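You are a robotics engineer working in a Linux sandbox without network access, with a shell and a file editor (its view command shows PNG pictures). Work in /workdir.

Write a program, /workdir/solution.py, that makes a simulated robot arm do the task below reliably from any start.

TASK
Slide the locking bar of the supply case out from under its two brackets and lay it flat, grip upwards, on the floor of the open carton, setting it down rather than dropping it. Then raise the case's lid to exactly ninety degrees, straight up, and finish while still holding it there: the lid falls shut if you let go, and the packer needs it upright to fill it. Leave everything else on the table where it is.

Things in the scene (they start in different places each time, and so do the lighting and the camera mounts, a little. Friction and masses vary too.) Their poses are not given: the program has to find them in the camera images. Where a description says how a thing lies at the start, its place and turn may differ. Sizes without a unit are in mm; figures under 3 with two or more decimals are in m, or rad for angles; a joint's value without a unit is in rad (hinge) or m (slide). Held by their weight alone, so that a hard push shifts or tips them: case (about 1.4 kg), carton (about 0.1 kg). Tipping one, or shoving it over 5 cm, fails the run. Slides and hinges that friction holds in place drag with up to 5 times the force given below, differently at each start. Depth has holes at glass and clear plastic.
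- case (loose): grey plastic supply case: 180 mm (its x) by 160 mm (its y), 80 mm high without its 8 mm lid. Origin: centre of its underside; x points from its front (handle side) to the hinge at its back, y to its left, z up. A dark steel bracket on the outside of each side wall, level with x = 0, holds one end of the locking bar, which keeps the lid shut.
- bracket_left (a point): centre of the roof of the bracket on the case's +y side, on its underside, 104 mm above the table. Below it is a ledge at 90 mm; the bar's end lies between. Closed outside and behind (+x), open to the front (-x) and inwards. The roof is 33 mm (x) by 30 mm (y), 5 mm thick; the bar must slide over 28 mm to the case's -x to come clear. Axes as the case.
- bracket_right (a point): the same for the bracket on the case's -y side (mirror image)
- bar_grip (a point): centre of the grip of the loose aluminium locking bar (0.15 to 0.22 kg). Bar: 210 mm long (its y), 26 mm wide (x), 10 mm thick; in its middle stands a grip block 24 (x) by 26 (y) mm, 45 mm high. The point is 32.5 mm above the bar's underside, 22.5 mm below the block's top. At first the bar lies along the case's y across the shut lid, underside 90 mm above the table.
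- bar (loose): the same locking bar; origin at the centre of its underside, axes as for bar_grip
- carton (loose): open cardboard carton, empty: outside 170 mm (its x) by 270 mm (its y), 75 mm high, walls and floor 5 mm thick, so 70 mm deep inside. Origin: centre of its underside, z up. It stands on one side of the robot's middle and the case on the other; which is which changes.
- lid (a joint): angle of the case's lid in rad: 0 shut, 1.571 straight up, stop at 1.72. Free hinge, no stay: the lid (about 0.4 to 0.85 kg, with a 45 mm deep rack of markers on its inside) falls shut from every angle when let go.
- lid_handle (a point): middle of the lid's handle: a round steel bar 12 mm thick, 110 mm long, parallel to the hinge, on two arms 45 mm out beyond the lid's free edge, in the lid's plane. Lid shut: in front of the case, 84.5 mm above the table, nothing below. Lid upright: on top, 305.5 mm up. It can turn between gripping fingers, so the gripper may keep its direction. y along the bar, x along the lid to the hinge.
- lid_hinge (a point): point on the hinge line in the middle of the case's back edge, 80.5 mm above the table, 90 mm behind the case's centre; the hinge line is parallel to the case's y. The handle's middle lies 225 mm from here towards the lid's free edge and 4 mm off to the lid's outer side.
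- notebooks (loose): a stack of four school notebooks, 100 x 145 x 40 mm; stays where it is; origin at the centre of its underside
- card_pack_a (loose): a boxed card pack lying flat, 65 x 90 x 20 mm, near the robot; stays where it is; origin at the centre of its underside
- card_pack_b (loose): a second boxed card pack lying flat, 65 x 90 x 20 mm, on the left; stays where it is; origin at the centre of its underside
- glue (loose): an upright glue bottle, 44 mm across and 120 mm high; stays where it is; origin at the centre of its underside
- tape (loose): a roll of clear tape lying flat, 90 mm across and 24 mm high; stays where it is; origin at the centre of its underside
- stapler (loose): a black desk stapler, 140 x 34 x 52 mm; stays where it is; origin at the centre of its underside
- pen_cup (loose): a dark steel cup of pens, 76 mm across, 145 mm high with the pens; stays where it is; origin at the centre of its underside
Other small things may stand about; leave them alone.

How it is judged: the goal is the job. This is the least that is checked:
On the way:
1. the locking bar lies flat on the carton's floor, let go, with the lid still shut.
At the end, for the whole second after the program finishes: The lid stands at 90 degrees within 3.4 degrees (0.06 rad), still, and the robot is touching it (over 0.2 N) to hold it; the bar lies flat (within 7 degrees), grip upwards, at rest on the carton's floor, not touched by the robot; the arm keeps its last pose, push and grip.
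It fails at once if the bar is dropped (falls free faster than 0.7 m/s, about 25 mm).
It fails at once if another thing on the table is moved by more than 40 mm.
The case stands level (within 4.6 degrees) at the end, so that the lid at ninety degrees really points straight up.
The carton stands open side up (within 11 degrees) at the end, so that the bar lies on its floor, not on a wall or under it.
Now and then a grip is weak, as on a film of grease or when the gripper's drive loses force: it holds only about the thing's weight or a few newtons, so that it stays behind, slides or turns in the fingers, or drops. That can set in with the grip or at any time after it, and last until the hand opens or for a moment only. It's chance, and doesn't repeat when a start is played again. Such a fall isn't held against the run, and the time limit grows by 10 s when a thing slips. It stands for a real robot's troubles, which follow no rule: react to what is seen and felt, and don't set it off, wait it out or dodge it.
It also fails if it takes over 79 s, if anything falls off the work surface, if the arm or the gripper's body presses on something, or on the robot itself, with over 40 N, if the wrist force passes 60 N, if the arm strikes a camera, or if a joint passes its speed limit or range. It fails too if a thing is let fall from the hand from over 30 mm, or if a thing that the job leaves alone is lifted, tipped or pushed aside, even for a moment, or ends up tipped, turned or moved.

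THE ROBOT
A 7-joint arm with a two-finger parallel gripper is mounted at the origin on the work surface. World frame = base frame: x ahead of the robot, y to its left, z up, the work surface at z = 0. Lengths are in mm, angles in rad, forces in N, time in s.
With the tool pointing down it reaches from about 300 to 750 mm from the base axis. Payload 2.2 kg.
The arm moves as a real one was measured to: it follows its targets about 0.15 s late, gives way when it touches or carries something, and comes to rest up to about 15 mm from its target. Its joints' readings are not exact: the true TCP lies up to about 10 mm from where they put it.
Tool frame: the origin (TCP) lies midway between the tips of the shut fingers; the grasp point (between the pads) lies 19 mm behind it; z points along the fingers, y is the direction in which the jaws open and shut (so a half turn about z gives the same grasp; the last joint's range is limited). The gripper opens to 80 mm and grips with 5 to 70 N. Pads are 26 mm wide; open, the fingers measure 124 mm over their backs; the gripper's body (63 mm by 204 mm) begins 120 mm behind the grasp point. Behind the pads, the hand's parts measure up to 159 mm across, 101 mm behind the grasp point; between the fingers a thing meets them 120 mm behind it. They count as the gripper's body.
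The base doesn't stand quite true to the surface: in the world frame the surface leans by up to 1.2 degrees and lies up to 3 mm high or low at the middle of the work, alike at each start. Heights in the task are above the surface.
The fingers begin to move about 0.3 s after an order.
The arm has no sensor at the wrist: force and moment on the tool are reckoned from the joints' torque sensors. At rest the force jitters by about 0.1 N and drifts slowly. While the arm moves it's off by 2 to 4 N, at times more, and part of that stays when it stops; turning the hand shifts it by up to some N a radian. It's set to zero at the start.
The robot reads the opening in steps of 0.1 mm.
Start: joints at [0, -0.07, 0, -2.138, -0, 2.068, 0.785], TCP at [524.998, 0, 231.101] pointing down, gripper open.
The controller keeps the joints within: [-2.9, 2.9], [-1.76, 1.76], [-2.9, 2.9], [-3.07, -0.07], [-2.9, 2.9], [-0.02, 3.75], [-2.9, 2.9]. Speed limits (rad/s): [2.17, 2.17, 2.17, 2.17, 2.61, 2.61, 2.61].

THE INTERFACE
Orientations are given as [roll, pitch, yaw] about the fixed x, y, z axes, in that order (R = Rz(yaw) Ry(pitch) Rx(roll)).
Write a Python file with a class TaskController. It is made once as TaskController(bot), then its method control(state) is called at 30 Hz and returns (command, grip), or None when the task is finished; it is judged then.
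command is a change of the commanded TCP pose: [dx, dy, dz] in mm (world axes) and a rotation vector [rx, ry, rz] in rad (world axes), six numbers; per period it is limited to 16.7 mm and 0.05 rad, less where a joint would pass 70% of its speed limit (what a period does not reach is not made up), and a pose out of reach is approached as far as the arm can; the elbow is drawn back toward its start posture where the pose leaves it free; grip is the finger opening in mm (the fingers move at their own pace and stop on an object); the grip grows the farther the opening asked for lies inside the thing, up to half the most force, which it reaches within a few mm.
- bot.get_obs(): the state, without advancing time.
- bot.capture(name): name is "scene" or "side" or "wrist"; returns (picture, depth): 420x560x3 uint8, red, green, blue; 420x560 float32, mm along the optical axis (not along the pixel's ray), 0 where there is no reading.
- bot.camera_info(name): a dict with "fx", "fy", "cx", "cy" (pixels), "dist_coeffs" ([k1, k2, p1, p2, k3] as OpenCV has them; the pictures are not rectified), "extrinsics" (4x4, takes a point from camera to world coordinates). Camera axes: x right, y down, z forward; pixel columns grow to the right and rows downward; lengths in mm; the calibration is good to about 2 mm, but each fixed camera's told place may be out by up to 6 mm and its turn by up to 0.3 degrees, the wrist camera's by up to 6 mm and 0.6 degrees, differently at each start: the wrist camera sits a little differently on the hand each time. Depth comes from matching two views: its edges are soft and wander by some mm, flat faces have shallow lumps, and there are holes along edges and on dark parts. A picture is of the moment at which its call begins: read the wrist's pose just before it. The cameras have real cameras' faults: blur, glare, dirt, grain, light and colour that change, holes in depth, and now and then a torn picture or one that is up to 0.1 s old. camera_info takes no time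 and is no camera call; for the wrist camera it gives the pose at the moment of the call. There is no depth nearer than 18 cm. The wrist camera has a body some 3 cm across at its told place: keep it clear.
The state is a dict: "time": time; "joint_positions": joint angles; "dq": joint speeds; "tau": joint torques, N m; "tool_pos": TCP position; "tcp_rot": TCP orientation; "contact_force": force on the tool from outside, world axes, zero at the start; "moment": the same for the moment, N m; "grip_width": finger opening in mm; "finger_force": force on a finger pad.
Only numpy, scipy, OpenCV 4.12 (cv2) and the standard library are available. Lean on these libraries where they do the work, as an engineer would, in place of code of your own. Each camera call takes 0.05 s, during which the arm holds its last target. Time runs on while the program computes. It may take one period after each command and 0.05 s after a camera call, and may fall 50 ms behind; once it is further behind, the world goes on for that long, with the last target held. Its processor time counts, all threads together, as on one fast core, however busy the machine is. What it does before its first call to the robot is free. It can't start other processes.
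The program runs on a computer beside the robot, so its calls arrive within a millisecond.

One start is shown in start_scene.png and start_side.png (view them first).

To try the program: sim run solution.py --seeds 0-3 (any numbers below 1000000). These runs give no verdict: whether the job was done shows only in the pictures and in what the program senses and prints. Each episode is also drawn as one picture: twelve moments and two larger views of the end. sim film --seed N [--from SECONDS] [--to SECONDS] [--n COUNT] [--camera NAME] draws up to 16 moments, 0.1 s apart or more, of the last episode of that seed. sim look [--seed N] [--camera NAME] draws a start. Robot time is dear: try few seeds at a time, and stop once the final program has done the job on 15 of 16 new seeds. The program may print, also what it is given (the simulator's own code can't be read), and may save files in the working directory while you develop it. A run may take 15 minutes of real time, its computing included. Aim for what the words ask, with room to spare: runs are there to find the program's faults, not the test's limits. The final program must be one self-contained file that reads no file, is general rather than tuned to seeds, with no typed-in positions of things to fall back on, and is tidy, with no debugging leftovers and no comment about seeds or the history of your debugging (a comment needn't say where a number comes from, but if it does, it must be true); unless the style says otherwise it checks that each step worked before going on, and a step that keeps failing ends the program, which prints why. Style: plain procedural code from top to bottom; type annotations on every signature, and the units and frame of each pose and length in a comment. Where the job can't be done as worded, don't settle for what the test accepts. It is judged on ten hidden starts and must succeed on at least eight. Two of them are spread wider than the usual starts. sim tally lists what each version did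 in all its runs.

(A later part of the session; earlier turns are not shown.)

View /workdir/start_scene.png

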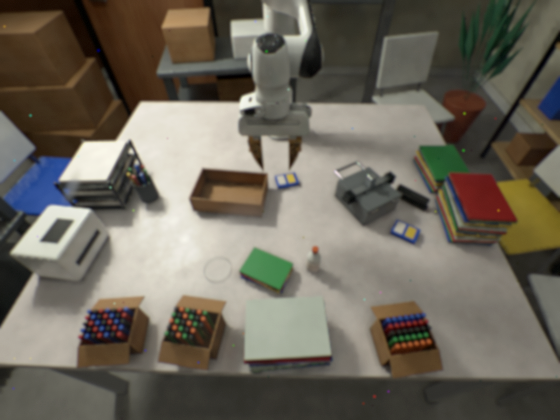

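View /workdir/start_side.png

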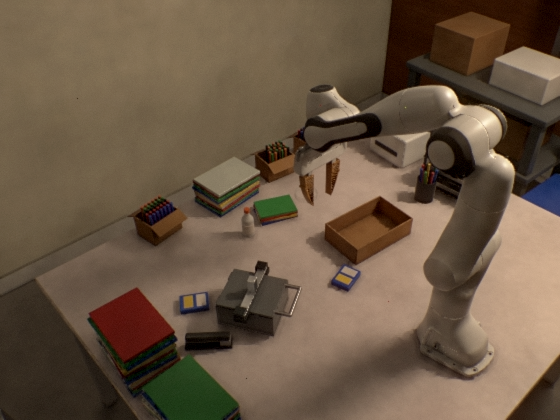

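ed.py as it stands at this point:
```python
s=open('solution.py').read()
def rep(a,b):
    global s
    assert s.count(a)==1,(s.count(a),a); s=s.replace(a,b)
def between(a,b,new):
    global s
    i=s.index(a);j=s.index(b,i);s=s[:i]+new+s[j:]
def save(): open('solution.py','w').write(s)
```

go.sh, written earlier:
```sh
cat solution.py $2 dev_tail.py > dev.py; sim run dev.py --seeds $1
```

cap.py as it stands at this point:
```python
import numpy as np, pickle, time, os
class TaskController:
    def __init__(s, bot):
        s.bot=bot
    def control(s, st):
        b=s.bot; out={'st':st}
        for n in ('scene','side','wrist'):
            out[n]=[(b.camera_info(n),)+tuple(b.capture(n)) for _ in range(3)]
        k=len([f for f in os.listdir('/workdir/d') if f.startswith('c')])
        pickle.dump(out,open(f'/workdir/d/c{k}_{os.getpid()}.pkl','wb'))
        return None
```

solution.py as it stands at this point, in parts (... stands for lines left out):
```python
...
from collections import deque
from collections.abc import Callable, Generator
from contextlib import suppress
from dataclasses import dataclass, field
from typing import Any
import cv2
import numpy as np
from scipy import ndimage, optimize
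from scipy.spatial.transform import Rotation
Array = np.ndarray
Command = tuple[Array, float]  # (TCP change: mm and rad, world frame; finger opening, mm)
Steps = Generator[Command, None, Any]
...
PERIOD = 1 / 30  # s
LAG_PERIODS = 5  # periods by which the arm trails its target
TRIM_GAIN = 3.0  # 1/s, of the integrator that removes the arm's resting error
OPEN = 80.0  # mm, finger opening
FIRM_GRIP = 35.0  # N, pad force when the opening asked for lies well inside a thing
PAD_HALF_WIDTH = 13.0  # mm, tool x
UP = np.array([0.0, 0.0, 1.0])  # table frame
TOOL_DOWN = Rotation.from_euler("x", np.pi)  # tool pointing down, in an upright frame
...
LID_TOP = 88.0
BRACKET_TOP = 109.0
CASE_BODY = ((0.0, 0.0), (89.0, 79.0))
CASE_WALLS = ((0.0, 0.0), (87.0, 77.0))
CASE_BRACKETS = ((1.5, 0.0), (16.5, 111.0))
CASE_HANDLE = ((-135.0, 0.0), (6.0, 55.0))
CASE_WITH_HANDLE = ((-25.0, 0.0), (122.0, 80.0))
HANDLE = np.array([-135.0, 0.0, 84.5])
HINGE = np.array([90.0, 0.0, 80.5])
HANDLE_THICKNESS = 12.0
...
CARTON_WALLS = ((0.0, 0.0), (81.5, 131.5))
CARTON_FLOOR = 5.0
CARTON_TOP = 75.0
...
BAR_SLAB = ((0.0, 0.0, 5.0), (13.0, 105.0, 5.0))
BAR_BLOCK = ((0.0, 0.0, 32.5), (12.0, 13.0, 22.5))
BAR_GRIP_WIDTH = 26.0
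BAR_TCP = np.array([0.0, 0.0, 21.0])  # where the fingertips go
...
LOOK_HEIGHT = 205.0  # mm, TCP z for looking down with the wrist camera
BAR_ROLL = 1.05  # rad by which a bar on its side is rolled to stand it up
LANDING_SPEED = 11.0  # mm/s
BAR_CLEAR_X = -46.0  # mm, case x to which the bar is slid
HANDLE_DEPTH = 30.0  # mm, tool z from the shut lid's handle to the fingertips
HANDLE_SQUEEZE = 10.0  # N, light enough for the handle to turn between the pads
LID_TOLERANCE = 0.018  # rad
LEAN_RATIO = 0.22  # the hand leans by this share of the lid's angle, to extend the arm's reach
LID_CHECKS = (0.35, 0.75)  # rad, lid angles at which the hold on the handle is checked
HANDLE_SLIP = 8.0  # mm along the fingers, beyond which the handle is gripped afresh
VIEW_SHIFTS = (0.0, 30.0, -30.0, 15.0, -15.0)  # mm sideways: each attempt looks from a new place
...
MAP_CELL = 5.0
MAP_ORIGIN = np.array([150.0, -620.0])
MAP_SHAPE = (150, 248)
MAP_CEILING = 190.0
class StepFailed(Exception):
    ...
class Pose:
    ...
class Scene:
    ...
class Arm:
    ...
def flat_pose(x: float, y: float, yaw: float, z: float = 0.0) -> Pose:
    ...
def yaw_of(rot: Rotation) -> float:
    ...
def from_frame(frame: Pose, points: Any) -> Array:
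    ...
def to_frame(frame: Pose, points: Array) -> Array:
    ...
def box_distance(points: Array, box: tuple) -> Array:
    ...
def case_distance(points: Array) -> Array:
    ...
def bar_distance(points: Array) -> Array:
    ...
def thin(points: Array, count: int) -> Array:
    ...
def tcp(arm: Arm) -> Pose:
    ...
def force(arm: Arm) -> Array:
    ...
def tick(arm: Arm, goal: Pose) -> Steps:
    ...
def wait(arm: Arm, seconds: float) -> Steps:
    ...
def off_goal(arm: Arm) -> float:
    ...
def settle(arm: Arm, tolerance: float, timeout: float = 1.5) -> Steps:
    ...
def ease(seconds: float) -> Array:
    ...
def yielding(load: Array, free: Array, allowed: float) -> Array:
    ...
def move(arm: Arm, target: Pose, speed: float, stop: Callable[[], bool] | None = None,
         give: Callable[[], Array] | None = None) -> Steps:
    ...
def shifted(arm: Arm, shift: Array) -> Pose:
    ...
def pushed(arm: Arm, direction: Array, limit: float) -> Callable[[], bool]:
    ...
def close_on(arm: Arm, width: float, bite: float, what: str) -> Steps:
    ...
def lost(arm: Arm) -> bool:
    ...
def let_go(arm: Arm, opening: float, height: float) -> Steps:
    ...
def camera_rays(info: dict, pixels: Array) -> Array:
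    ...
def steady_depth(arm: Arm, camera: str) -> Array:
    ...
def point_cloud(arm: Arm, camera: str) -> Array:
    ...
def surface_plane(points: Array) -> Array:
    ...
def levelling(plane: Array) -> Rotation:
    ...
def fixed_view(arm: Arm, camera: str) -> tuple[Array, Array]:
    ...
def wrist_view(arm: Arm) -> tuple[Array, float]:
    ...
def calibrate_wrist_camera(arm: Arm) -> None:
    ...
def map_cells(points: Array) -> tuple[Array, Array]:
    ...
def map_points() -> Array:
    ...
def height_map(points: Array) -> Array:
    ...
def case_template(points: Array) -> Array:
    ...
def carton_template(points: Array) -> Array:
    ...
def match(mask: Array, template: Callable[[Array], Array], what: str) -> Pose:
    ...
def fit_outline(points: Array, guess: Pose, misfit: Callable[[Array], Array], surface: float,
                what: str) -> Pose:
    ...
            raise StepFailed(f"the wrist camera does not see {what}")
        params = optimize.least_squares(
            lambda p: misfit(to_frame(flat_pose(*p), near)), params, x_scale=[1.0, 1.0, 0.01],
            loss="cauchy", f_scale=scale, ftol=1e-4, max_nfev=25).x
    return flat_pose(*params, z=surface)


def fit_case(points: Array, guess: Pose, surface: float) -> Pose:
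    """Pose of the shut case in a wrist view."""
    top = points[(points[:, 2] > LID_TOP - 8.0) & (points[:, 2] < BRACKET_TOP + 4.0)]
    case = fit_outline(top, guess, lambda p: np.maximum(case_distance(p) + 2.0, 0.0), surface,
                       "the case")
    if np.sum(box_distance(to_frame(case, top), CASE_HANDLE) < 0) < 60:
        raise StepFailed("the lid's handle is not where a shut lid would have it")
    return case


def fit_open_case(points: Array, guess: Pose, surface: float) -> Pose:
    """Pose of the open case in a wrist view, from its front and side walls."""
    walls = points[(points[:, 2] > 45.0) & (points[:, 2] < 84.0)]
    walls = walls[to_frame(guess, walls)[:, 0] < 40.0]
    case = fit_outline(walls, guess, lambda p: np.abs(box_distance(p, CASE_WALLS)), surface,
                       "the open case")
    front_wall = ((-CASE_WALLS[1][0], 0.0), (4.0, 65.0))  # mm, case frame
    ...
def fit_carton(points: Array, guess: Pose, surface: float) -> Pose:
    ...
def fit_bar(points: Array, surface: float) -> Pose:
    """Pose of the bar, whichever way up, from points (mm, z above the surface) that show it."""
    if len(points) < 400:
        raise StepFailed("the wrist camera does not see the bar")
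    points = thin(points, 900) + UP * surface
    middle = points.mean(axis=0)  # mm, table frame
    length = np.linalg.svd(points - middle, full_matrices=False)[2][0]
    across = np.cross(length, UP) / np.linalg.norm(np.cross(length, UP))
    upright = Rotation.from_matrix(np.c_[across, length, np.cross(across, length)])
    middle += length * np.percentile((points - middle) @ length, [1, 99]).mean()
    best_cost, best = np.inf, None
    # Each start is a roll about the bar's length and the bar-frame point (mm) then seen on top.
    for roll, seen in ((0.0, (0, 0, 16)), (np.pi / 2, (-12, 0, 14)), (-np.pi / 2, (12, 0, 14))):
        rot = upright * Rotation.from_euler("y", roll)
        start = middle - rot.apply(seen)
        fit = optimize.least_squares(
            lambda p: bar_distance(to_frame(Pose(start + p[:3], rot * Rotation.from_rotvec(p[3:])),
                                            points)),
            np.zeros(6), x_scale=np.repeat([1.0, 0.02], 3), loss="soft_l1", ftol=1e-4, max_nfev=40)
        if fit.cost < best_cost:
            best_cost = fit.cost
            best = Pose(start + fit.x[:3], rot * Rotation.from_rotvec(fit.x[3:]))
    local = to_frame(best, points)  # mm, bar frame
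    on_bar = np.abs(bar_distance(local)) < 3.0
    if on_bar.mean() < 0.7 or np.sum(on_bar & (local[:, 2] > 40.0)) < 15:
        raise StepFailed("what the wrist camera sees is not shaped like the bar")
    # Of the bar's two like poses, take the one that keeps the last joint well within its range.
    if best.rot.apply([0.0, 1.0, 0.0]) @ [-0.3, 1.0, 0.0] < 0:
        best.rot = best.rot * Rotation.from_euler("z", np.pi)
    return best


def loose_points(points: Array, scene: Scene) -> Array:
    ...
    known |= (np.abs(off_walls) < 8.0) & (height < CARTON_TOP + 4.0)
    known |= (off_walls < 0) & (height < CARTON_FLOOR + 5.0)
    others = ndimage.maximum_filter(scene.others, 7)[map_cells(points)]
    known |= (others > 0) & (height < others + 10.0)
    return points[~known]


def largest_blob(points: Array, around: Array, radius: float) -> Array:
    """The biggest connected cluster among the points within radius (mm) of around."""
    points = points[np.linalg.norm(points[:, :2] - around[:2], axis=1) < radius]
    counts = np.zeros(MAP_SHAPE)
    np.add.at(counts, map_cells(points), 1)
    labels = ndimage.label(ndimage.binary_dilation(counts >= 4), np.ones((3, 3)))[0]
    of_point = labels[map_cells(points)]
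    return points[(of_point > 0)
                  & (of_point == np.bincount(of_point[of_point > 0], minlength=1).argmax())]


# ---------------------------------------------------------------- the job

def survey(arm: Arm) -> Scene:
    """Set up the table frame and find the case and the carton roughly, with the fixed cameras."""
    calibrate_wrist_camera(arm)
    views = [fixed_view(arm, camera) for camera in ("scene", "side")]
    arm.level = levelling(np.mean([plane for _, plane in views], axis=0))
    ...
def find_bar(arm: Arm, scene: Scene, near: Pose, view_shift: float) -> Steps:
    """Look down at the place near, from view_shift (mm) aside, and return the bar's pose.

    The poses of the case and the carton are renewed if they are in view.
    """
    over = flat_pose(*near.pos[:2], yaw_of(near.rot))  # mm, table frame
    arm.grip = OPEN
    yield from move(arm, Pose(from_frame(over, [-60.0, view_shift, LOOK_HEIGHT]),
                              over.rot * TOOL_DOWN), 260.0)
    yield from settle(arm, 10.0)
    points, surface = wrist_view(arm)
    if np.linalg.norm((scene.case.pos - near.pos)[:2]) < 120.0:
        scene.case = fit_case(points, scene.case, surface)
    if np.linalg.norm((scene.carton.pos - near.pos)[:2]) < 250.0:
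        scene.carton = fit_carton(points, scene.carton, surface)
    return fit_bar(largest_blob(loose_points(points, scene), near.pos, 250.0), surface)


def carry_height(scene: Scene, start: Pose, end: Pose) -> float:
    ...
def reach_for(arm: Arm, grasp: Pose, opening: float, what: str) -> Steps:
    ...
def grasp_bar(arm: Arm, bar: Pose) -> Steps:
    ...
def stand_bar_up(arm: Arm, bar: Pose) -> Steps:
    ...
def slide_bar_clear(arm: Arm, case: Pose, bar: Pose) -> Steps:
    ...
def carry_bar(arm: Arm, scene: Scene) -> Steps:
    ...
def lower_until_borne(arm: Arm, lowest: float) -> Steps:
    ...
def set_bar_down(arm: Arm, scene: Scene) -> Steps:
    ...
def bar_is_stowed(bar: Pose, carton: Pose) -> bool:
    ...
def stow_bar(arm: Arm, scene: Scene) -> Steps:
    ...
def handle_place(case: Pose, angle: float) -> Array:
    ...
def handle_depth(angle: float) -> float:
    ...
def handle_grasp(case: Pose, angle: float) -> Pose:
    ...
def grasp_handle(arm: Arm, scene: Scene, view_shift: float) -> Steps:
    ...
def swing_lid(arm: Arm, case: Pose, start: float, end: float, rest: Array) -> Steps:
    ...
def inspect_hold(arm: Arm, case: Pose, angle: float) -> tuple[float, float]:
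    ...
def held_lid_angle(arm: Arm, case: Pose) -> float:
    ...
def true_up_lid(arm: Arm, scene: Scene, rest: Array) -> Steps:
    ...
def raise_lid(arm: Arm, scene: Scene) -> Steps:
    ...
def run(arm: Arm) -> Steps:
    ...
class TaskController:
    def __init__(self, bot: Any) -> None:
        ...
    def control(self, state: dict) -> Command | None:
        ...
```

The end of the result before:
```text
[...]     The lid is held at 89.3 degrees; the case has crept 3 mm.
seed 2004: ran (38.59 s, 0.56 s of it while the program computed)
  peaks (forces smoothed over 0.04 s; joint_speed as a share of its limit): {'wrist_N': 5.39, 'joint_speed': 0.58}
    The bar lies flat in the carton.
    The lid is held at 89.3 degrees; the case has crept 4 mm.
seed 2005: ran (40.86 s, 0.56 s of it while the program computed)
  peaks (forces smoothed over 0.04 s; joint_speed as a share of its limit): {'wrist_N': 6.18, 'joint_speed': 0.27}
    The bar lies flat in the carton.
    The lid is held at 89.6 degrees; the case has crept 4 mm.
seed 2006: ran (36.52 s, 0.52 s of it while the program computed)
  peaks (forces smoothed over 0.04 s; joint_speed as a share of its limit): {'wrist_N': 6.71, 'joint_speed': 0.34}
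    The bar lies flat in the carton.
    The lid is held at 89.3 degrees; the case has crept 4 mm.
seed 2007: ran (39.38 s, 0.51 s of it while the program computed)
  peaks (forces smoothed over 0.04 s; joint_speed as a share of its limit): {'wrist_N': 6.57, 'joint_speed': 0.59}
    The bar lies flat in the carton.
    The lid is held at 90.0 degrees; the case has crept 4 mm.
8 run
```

```bash
cd /workdir; cat > x5.py <<'E'

def fit_bar(points,surface,f=fit_bar):
    pickle.dump((points,surface),open(f'/workdir/d/b{len(os.listdir("/workdir/d"))}.pkl','wb'))
    return f(points,surface)
def raise_lid(arm,scene):
    raise StepFailed('test end');yield
E
sh go.sh 2002-2002 x5.py | grep -e fit_ -e Look; cat > t5.py <<'E'
import pickle,glob,numpy as np,cv2,solution as S
ims=[]
for f in sorted(glob.glob('d/b*.pkl')):
    p,s=pickle.load(open(f,'rb'));q=p-[*np.median(p[:,:2],0),0];im=np.zeros((500,600,3),np.uint8)
    q=q[(abs(q[:,0])<75)&(abs(q[:,1])<149)]
    im[np.int32(q[:,0]*2+150),np.int32(q[:,1]*2+300)]=cv2.applyColorMap(np.uint8(q[:,2]*1.5)[:,None],cv2.COLORMAP_TURBO)[:,0];im[np.int32(499-q[:,2]*1.2),np.int32(q[:,1]*2+300)]=255;ims.append(im)
    try:
        b=S.fit_bar(p,s);l=S.to_frame(b,p+S.UP*s);print(f,len(p),(abs(S.bar_distance(l))<3).mean())
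    except S.StepFailed as e:print(f,len(p),e)
cv2.imwrite('w.png',np.hstack(ims))
E
python3 t5.py
```

View /workdir/w.png

```text
      2.5 fit_case -> [ 602.9 -133.    -1.7] [ 0.   0.  17.9]
      2.6 fit_bar FAILED what the wrist camera sees is not shaped like the bar
    Looking again: what the wrist camera sees is not shaped like the bar.
      3.6 fit_case -> [ 602.6 -132.    -1.3] [ 0.   0.  17.9]
      3.8 fit_bar -> [ 601.1 -131.2   88.8] [-0.   0.1 18. ]
     13.8 fit_carton -> [677.2 234.9   0.2] [  0.    0.  -11.6]
     21.0 fit_carton -> [676.  233.1  -0.5] [  0.    0.  -11.5]
     21.1 fit_bar -> [676.6 233.3   4.6] [  0.    0.5 -12.1]
d/b55.pkl 4419 what the wrist camera sees is not shaped like the bar
d/b56.pkl 4356 0.988751147842057
d/b57.pkl 3596 0.9938820912124583
```

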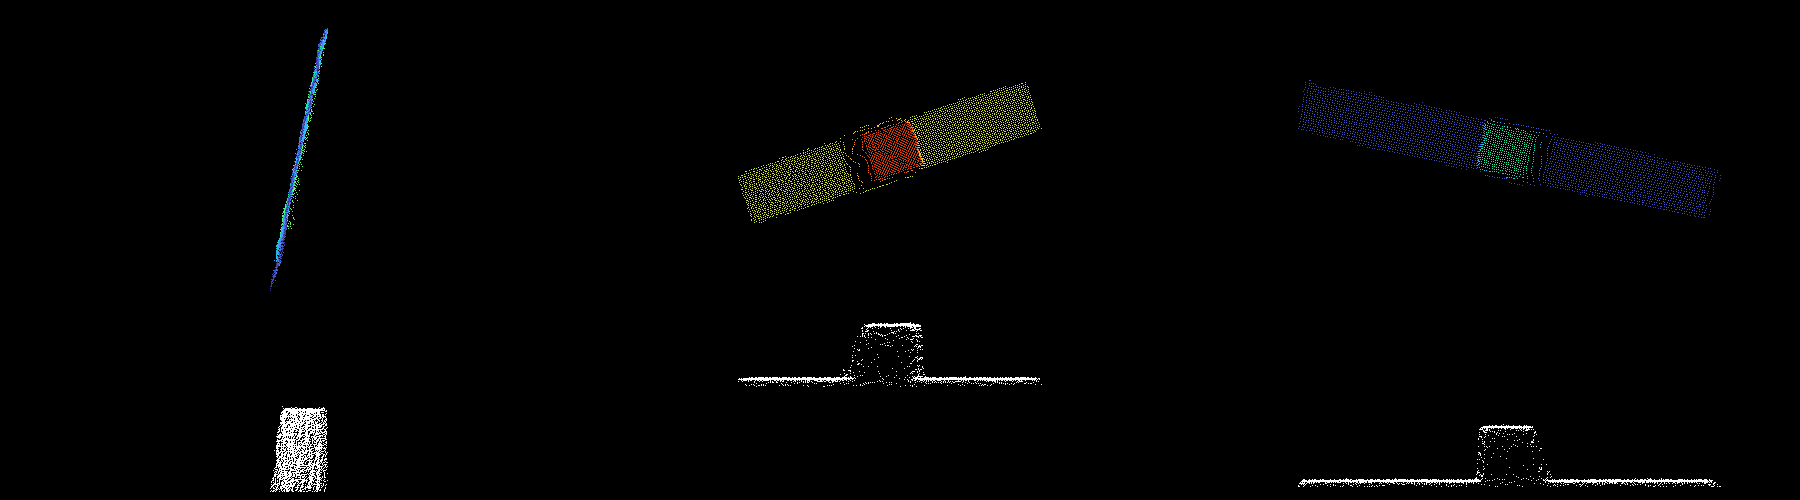

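```bash
cd /workdir; python3 - <<'E'
from ed import *
between("def largest_blob(","# ---------------------------------------------------------------- the job",'''def clusters(points: Array, around: Array, radius: float) -> list[Array]:
    """The connected clusters of the points within radius (mm) of around, biggest first."""
    points = points[np.linalg.norm(points[:, :2] - around[:2], axis=1) < radius]
    counts = np.zeros(MAP_SHAPE)
    np.add.at(counts, map_cells(points), 1)
    labels, count = ndimage.label(ndimage.binary_dilation(counts >= 4), np.ones((3, 3)))
    of_point = labels[map_cells(points)]
    return sorted((points[of_point == n] for n in range(1, count + 1)), key=len, reverse=True)


''')
rep('''    return fit_bar(largest_blob(loose_points(points, scene), near.pos, 250.0), surface)
''','''    for cluster in clusters(loose_points(points, scene), near.pos, 250.0):
        bar = fit_bar(cluster, surface)
        if bar is not None:
            return bar
    raise StepFailed("the wrist camera sees nothing shaped like the bar")
''')
rep('''surface: float) -> Pose:
    """Pose of the bar, whichever way up, from points (mm, z above the surface) that show it."""''','''surface: float) -> Pose | None:
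    """Pose of the bar, whichever way up, if the points (mm, z above the surface) show it."""''')
rep('raise StepFailed("the wrist camera does not see the bar")','return None')
rep('raise StepFailed("what the wrist camera sees is not shaped like the bar")','return None')
save()
E
python3 -c "
import pickle,glob,solution as S
for f in sorted(glob.glob('d/b*.pkl')): print(S.fit_bar(*pickle.load(open(f,'rb'))) is not None)"
sim run solution.py --seeds 3000-3007 | grep -v -e drawn -e printed:; sim run solution.py --seeds 3008-3015 | grep -v -e drawn -e printed:
```

```text
False
True
True
seed 3000: ran (41.81 s, 0.54 s of it while the program computed)
  peaks (forces smoothed over 0.04 s; joint_speed as a share of its limit): {'wrist_N': 5.48, 'joint_speed': 0.6}
    The bar lies flat in the carton.
    The lid is held at 90.0 degrees; the case has crept 3 mm.
seed 3001: ran (39.02 s, 0.55 s of it while the program computed)
  peaks (forces smoothed over 0.04 s; joint_speed as a share of its limit): {'wrist_N': 6.11, 'joint_speed': 0.55}
    The bar lies flat in the carton.
    The lid is held at 90.4 degrees; the case has crept 6 mm.
seed 3002: ran (37.43 s, 0.62 s of it while the program computed)
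  peaks (forces smoothed over 0.04 s; joint_speed as a share of its limit): {'wrist_N': 6.72, 'joint_speed': 0.58}
    The bar lies flat in the carton.
    The lid is held at 90.2 degrees; the case has crept 5 mm.
seed 3003: ran (39.53 s, 0.53 s of it while the program computed)
  peaks (forces smoothed over 0.04 s; joint_speed as a share of its limit): {'wrist_N': 6.23, 'joint_speed': 0.42}
    The bar lies flat in the carton.
    The lid is held at 89.6 degrees; the case has crept 2 mm.
seed 3004: ran (37.23 s, 0.6 s of it while the program computed)
  peaks (forces smoothed over 0.04 s; joint_speed as a share of its limit): {'wrist_N': 6.52, 'joint_speed': 0.3}
    The bar lies flat in the carton.
    The lid is held at 90.1 degrees; the case has crept 3 mm.
seed 3005: ran (39.79 s, 0.53 s of it while the program computed)
  peaks (forces smoothed over 0.04 s; joint_speed as a share of its limit): {'wrist_N': 4.7, 'joint_speed': 0.59}
    The bar lies flat in the carton.
    The lid is held at 89.5 degrees; the case has crept 7 mm.
seed 3006: ran (39.33 s, 0.53 s of it while the program computed)
  peaks (forces smoothed over 0.04 s; joint_speed as a share of its limit): {'wrist_N': 5.79, 'joint_speed': 0.48}
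    The bar lies flat in the carton.
    The lid is held at 89.9 degrees; the case has crept 5 mm.
seed 3007: ran (38.98 s, 0.52 s of it while the program computed)
  peaks (forces smoothed over 0.04 s; joint_speed as a share of its limit): {'wrist_N': 5.24, 'joint_speed': 0.57}
    The bar lies flat in the carton.
    The lid is held at 89.4 degrees; the case has crept 4 mm.
8 run
seed 3008: ran (37.38 s, 0.55 s of it while the program computed)
  peaks (forces smoothed over 0.04 s; joint_speed as a share of its limit): {'wrist_N': 5.59, 'joint_speed': 0.37}
    The bar lies flat in the carton.
    The lid is held at 90.7 degrees; the case has crept 5 mm.
seed 3009: ran (36.76 s, 0.56 s of it while the program computed)
  peaks (forces smoothed over 0.04 s; joint_speed as a share of its limit): {'wrist_N': 6.93, 'joint_speed': 0.34}
    The bar lies flat in the carton.
    The lid is held at 89.9 degrees; the case has crept 3 mm.
seed 3010: ran (38.51 s, 0.54 s of it while the program computed)
  peaks (forces smoothed over 0.04 s; joint_speed as a share of its limit): {'wrist_N': 7.0, 'joint_speed': 0.6}
    The bar lies flat in the carton.
    The lid is held at 89.2 degrees; the case has crept 4 mm.
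seed 3011: ran (41.63 s, 0.53 s of it while the program computed)
  peaks (forces smoothed over 0.04 s; joint_speed as a share of its limit): {'wrist_N': 5.94, 'joint_speed': 0.32}
    The bar lies flat in the carton.
    The lid is held at 90.2 degrees; the case has crept 4 mm.
seed 3012: ran (39.98 s, 0.57 s of it while the program computed)
  peaks (forces smoothed over 0.04 s; joint_speed as a share of its limit): {'wrist_N': 5.46, 'joint_speed': 0.55}
    The bar lies flat in the carton.
    The lid is held at 89.0 degrees; the case has crept 4 mm.
seed 3013: ran (37.61 s, 0.68 s of it while the program computed)
  peaks (forces smoothed over 0.04 s; joint_speed as a share of its limit): {'wrist_N': 6.09, 'joint_speed': 0.57}
    The bar lies flat in the carton.
    The lid is held at 89.3 degrees; the case has crept 3 mm.
seed 3014: ran (41.13 s, 0.62 s of it while the program computed)
  peaks (forces smoothed over 0.04 s; joint_speed as a share of its limit): {'wrist_N': 4.74, 'joint_speed': 0.54}
    The bar lies flat in the carton.
    The lid is held at 89.0 degrees; the case has crept 5 mm.
seed 3015: ran (38.29 s, 0.56 s of it while the program computed)
  peaks (forces smoothed over 0.04 s; joint_speed as a share of its limit): {'wrist_N': 5.22, 'joint_speed': 0.55}
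    The bar lies flat in the carton.
    The lid is held at 90.2 degrees; the case has crept 6 mm.
8 run
```

```bash
cd /workdir; python3 - <<'E'
import cv2,glob,numpy as np
ims=[cv2.resize(cv2.imread(glob.glob(f'pics/film_*_{s}.png')[0])[675:,600:][70:,30:530],(480,365)) for s in range(3000,3016)]
cv2.imwrite('w.png',np.vstack([np.hstack(ims[i:i+4]) for i in range(0,16,4)]))
E
sim tally | tail -12; awk 'length>100' solution.py; grep -n -i -e seed -e debug -e 'open(' solution.py
```

View /workdir/w.png

```text
version 10, dev.py: 2 runs, on seeds 4-5; peak wrist force 16 N, highest fall 56 mm, largest shift of a thing to be left alone 0 mm
version 11, dev.py: 2 runs, on seeds 4-5; peak wrist force 6 N, highest fall 61 mm, largest shift of a thing to be left alone 0 mm
version 12, dev.py: 8 runs, on seeds 100-107; peak wrist force 10 N, highest fall 0 mm, largest shift of a thing to be left alone 0 mm
version 13, dev.py: 2 runs, on seeds 8-9; peak wrist force 4 N, highest fall 0 mm, largest shift of a thing to be left alone 0 mm
version 14, dev.py: 2 runs, on seeds 8-9; peak wrist force 6 N, highest fall 0 mm, largest shift of a thing to be left alone 0 mm
version 15, dev.py: 2 runs, on seeds 8-9; peak wrist force 9 N, highest fall 0 mm, largest shift of a thing to be left alone 0 mm
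version 16, dev.py: 2 runs, on seeds 8-9; peak wrist force 18 N, highest fall 0 mm, largest shift of a thing to be left alone 0 mm
version 17, dev.py: 1 runs, on seeds 9; peak wrist force 5 N, highest fall 0 mm, largest shift of a thing to be left alone 0 mm
version 18, dev.py: 3 runs, on seeds 10-12; peak wrist force 7 N, highest fall 0 mm, largest shift of a thing to be left alone 0 mm
version 19, solution.py: 8 runs, on seeds 2000-2007; peak wrist force 7 N, highest fall 0 mm, largest shift of a thing to be left alone 0 mm
version 20, dev.py: 1 runs, on seeds 2002; peak wrist force 5 N, highest fall 0 mm, largest shift of a thing to be left alone 0 mm
version 21, solution.py as it stands: 16 runs, on seeds 3000-3015; peak wrist force 7 N, highest fall 0 mm, largest shift of a thing to be left alone 0 mm
```

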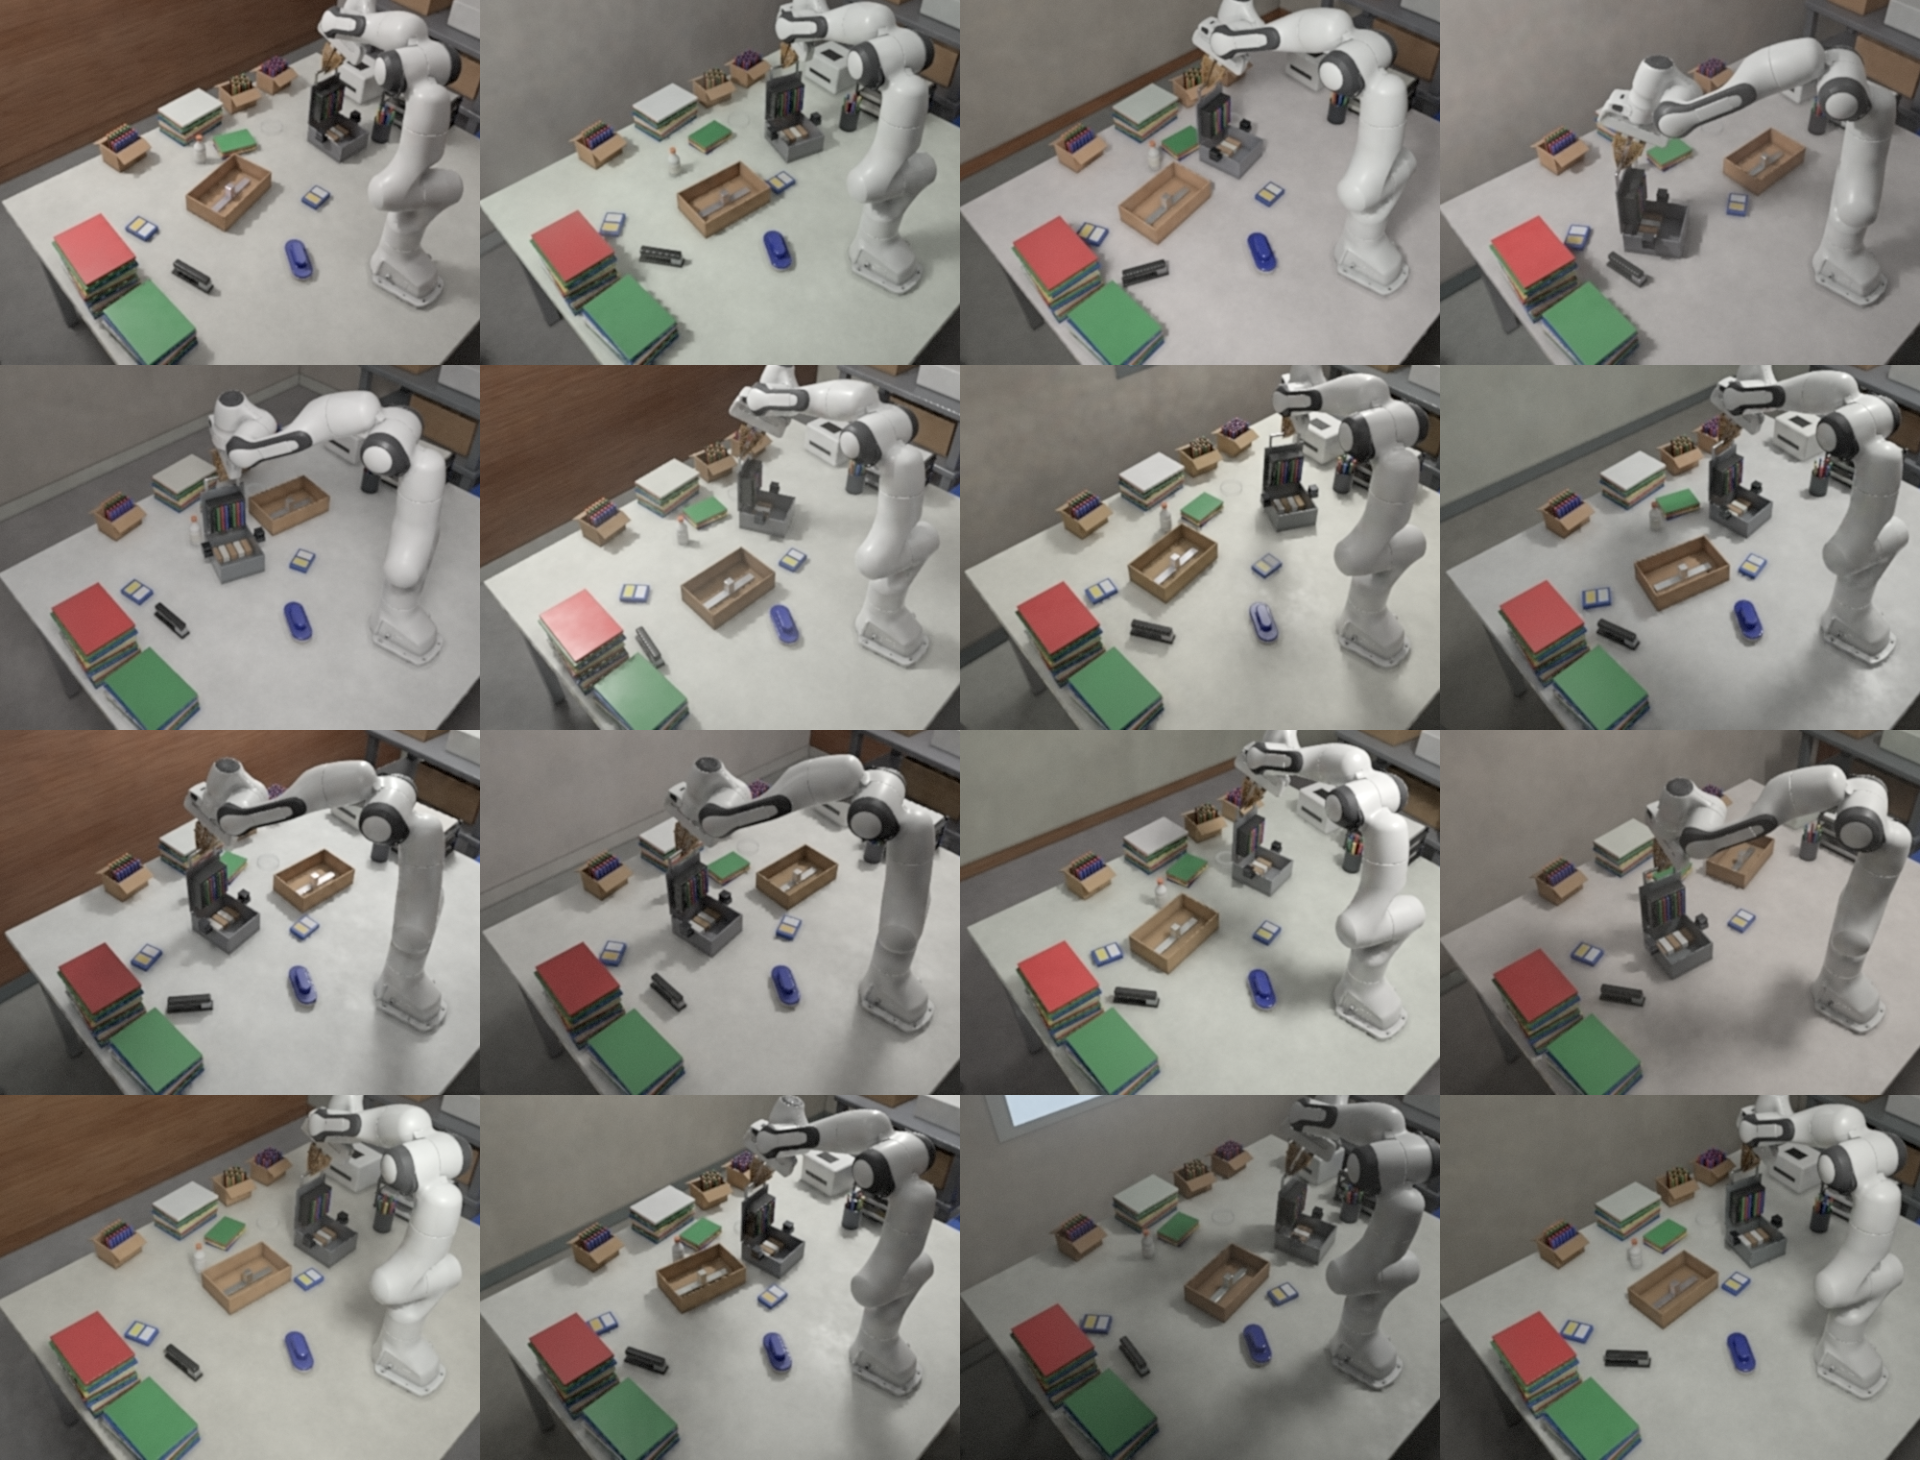

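```bash
cd /workdir; sim tally | head -11
```

```text
versions 1-9: 28 runs
version 10, dev.py: 2 runs, on seeds 4-5; peak wrist force 16 N, highest fall 56 mm, largest shift of a thing to be left alone 0 mm
version 11, dev.py: 2 runs, on seeds 4-5; peak wrist force 6 N, highest fall 61 mm, largest shift of a thing to be left alone 0 mm
version 12, dev.py: 8 runs, on seeds 100-107; peak wrist force 10 N, highest fall 0 mm, largest shift of a thing to be left alone 0 mm
version 13, dev.py: 2 runs, on seeds 8-9; peak wrist force 4 N, highest fall 0 mm, largest shift of a thing to be left alone 0 mm
version 14, dev.py: 2 runs, on seeds 8-9; peak wrist force 6 N, highest fall 0 mm, largest shift of a thing to be left alone 0 mm
version 15, dev.py: 2 runs, on seeds 8-9; peak wrist force 9 N, highest fall 0 mm, largest shift of a thing to be left alone 0 mm
version 16, dev.py: 2 runs, on seeds 8-9; peak wrist force 18 N, highest fall 0 mm, largest shift of a thing to be left alone 0 mm
version 17, dev.py: 1 runs, on seeds 9; peak wrist force 5 N, highest fall 0 mm, largest shift of a thing to be left alone 0 mm
version 18, dev.py: 3 runs, on seeds 10-12; peak wrist force 7 N, highest fall 0 mm, largest shift of a thing to be left alone 0 mm
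version 19, solution.py: 8 runs, on seeds 2000-2007; peak wrist force 7 N, highest fall 0 mm, largest shift of a thing to be left alone 0 mm
```

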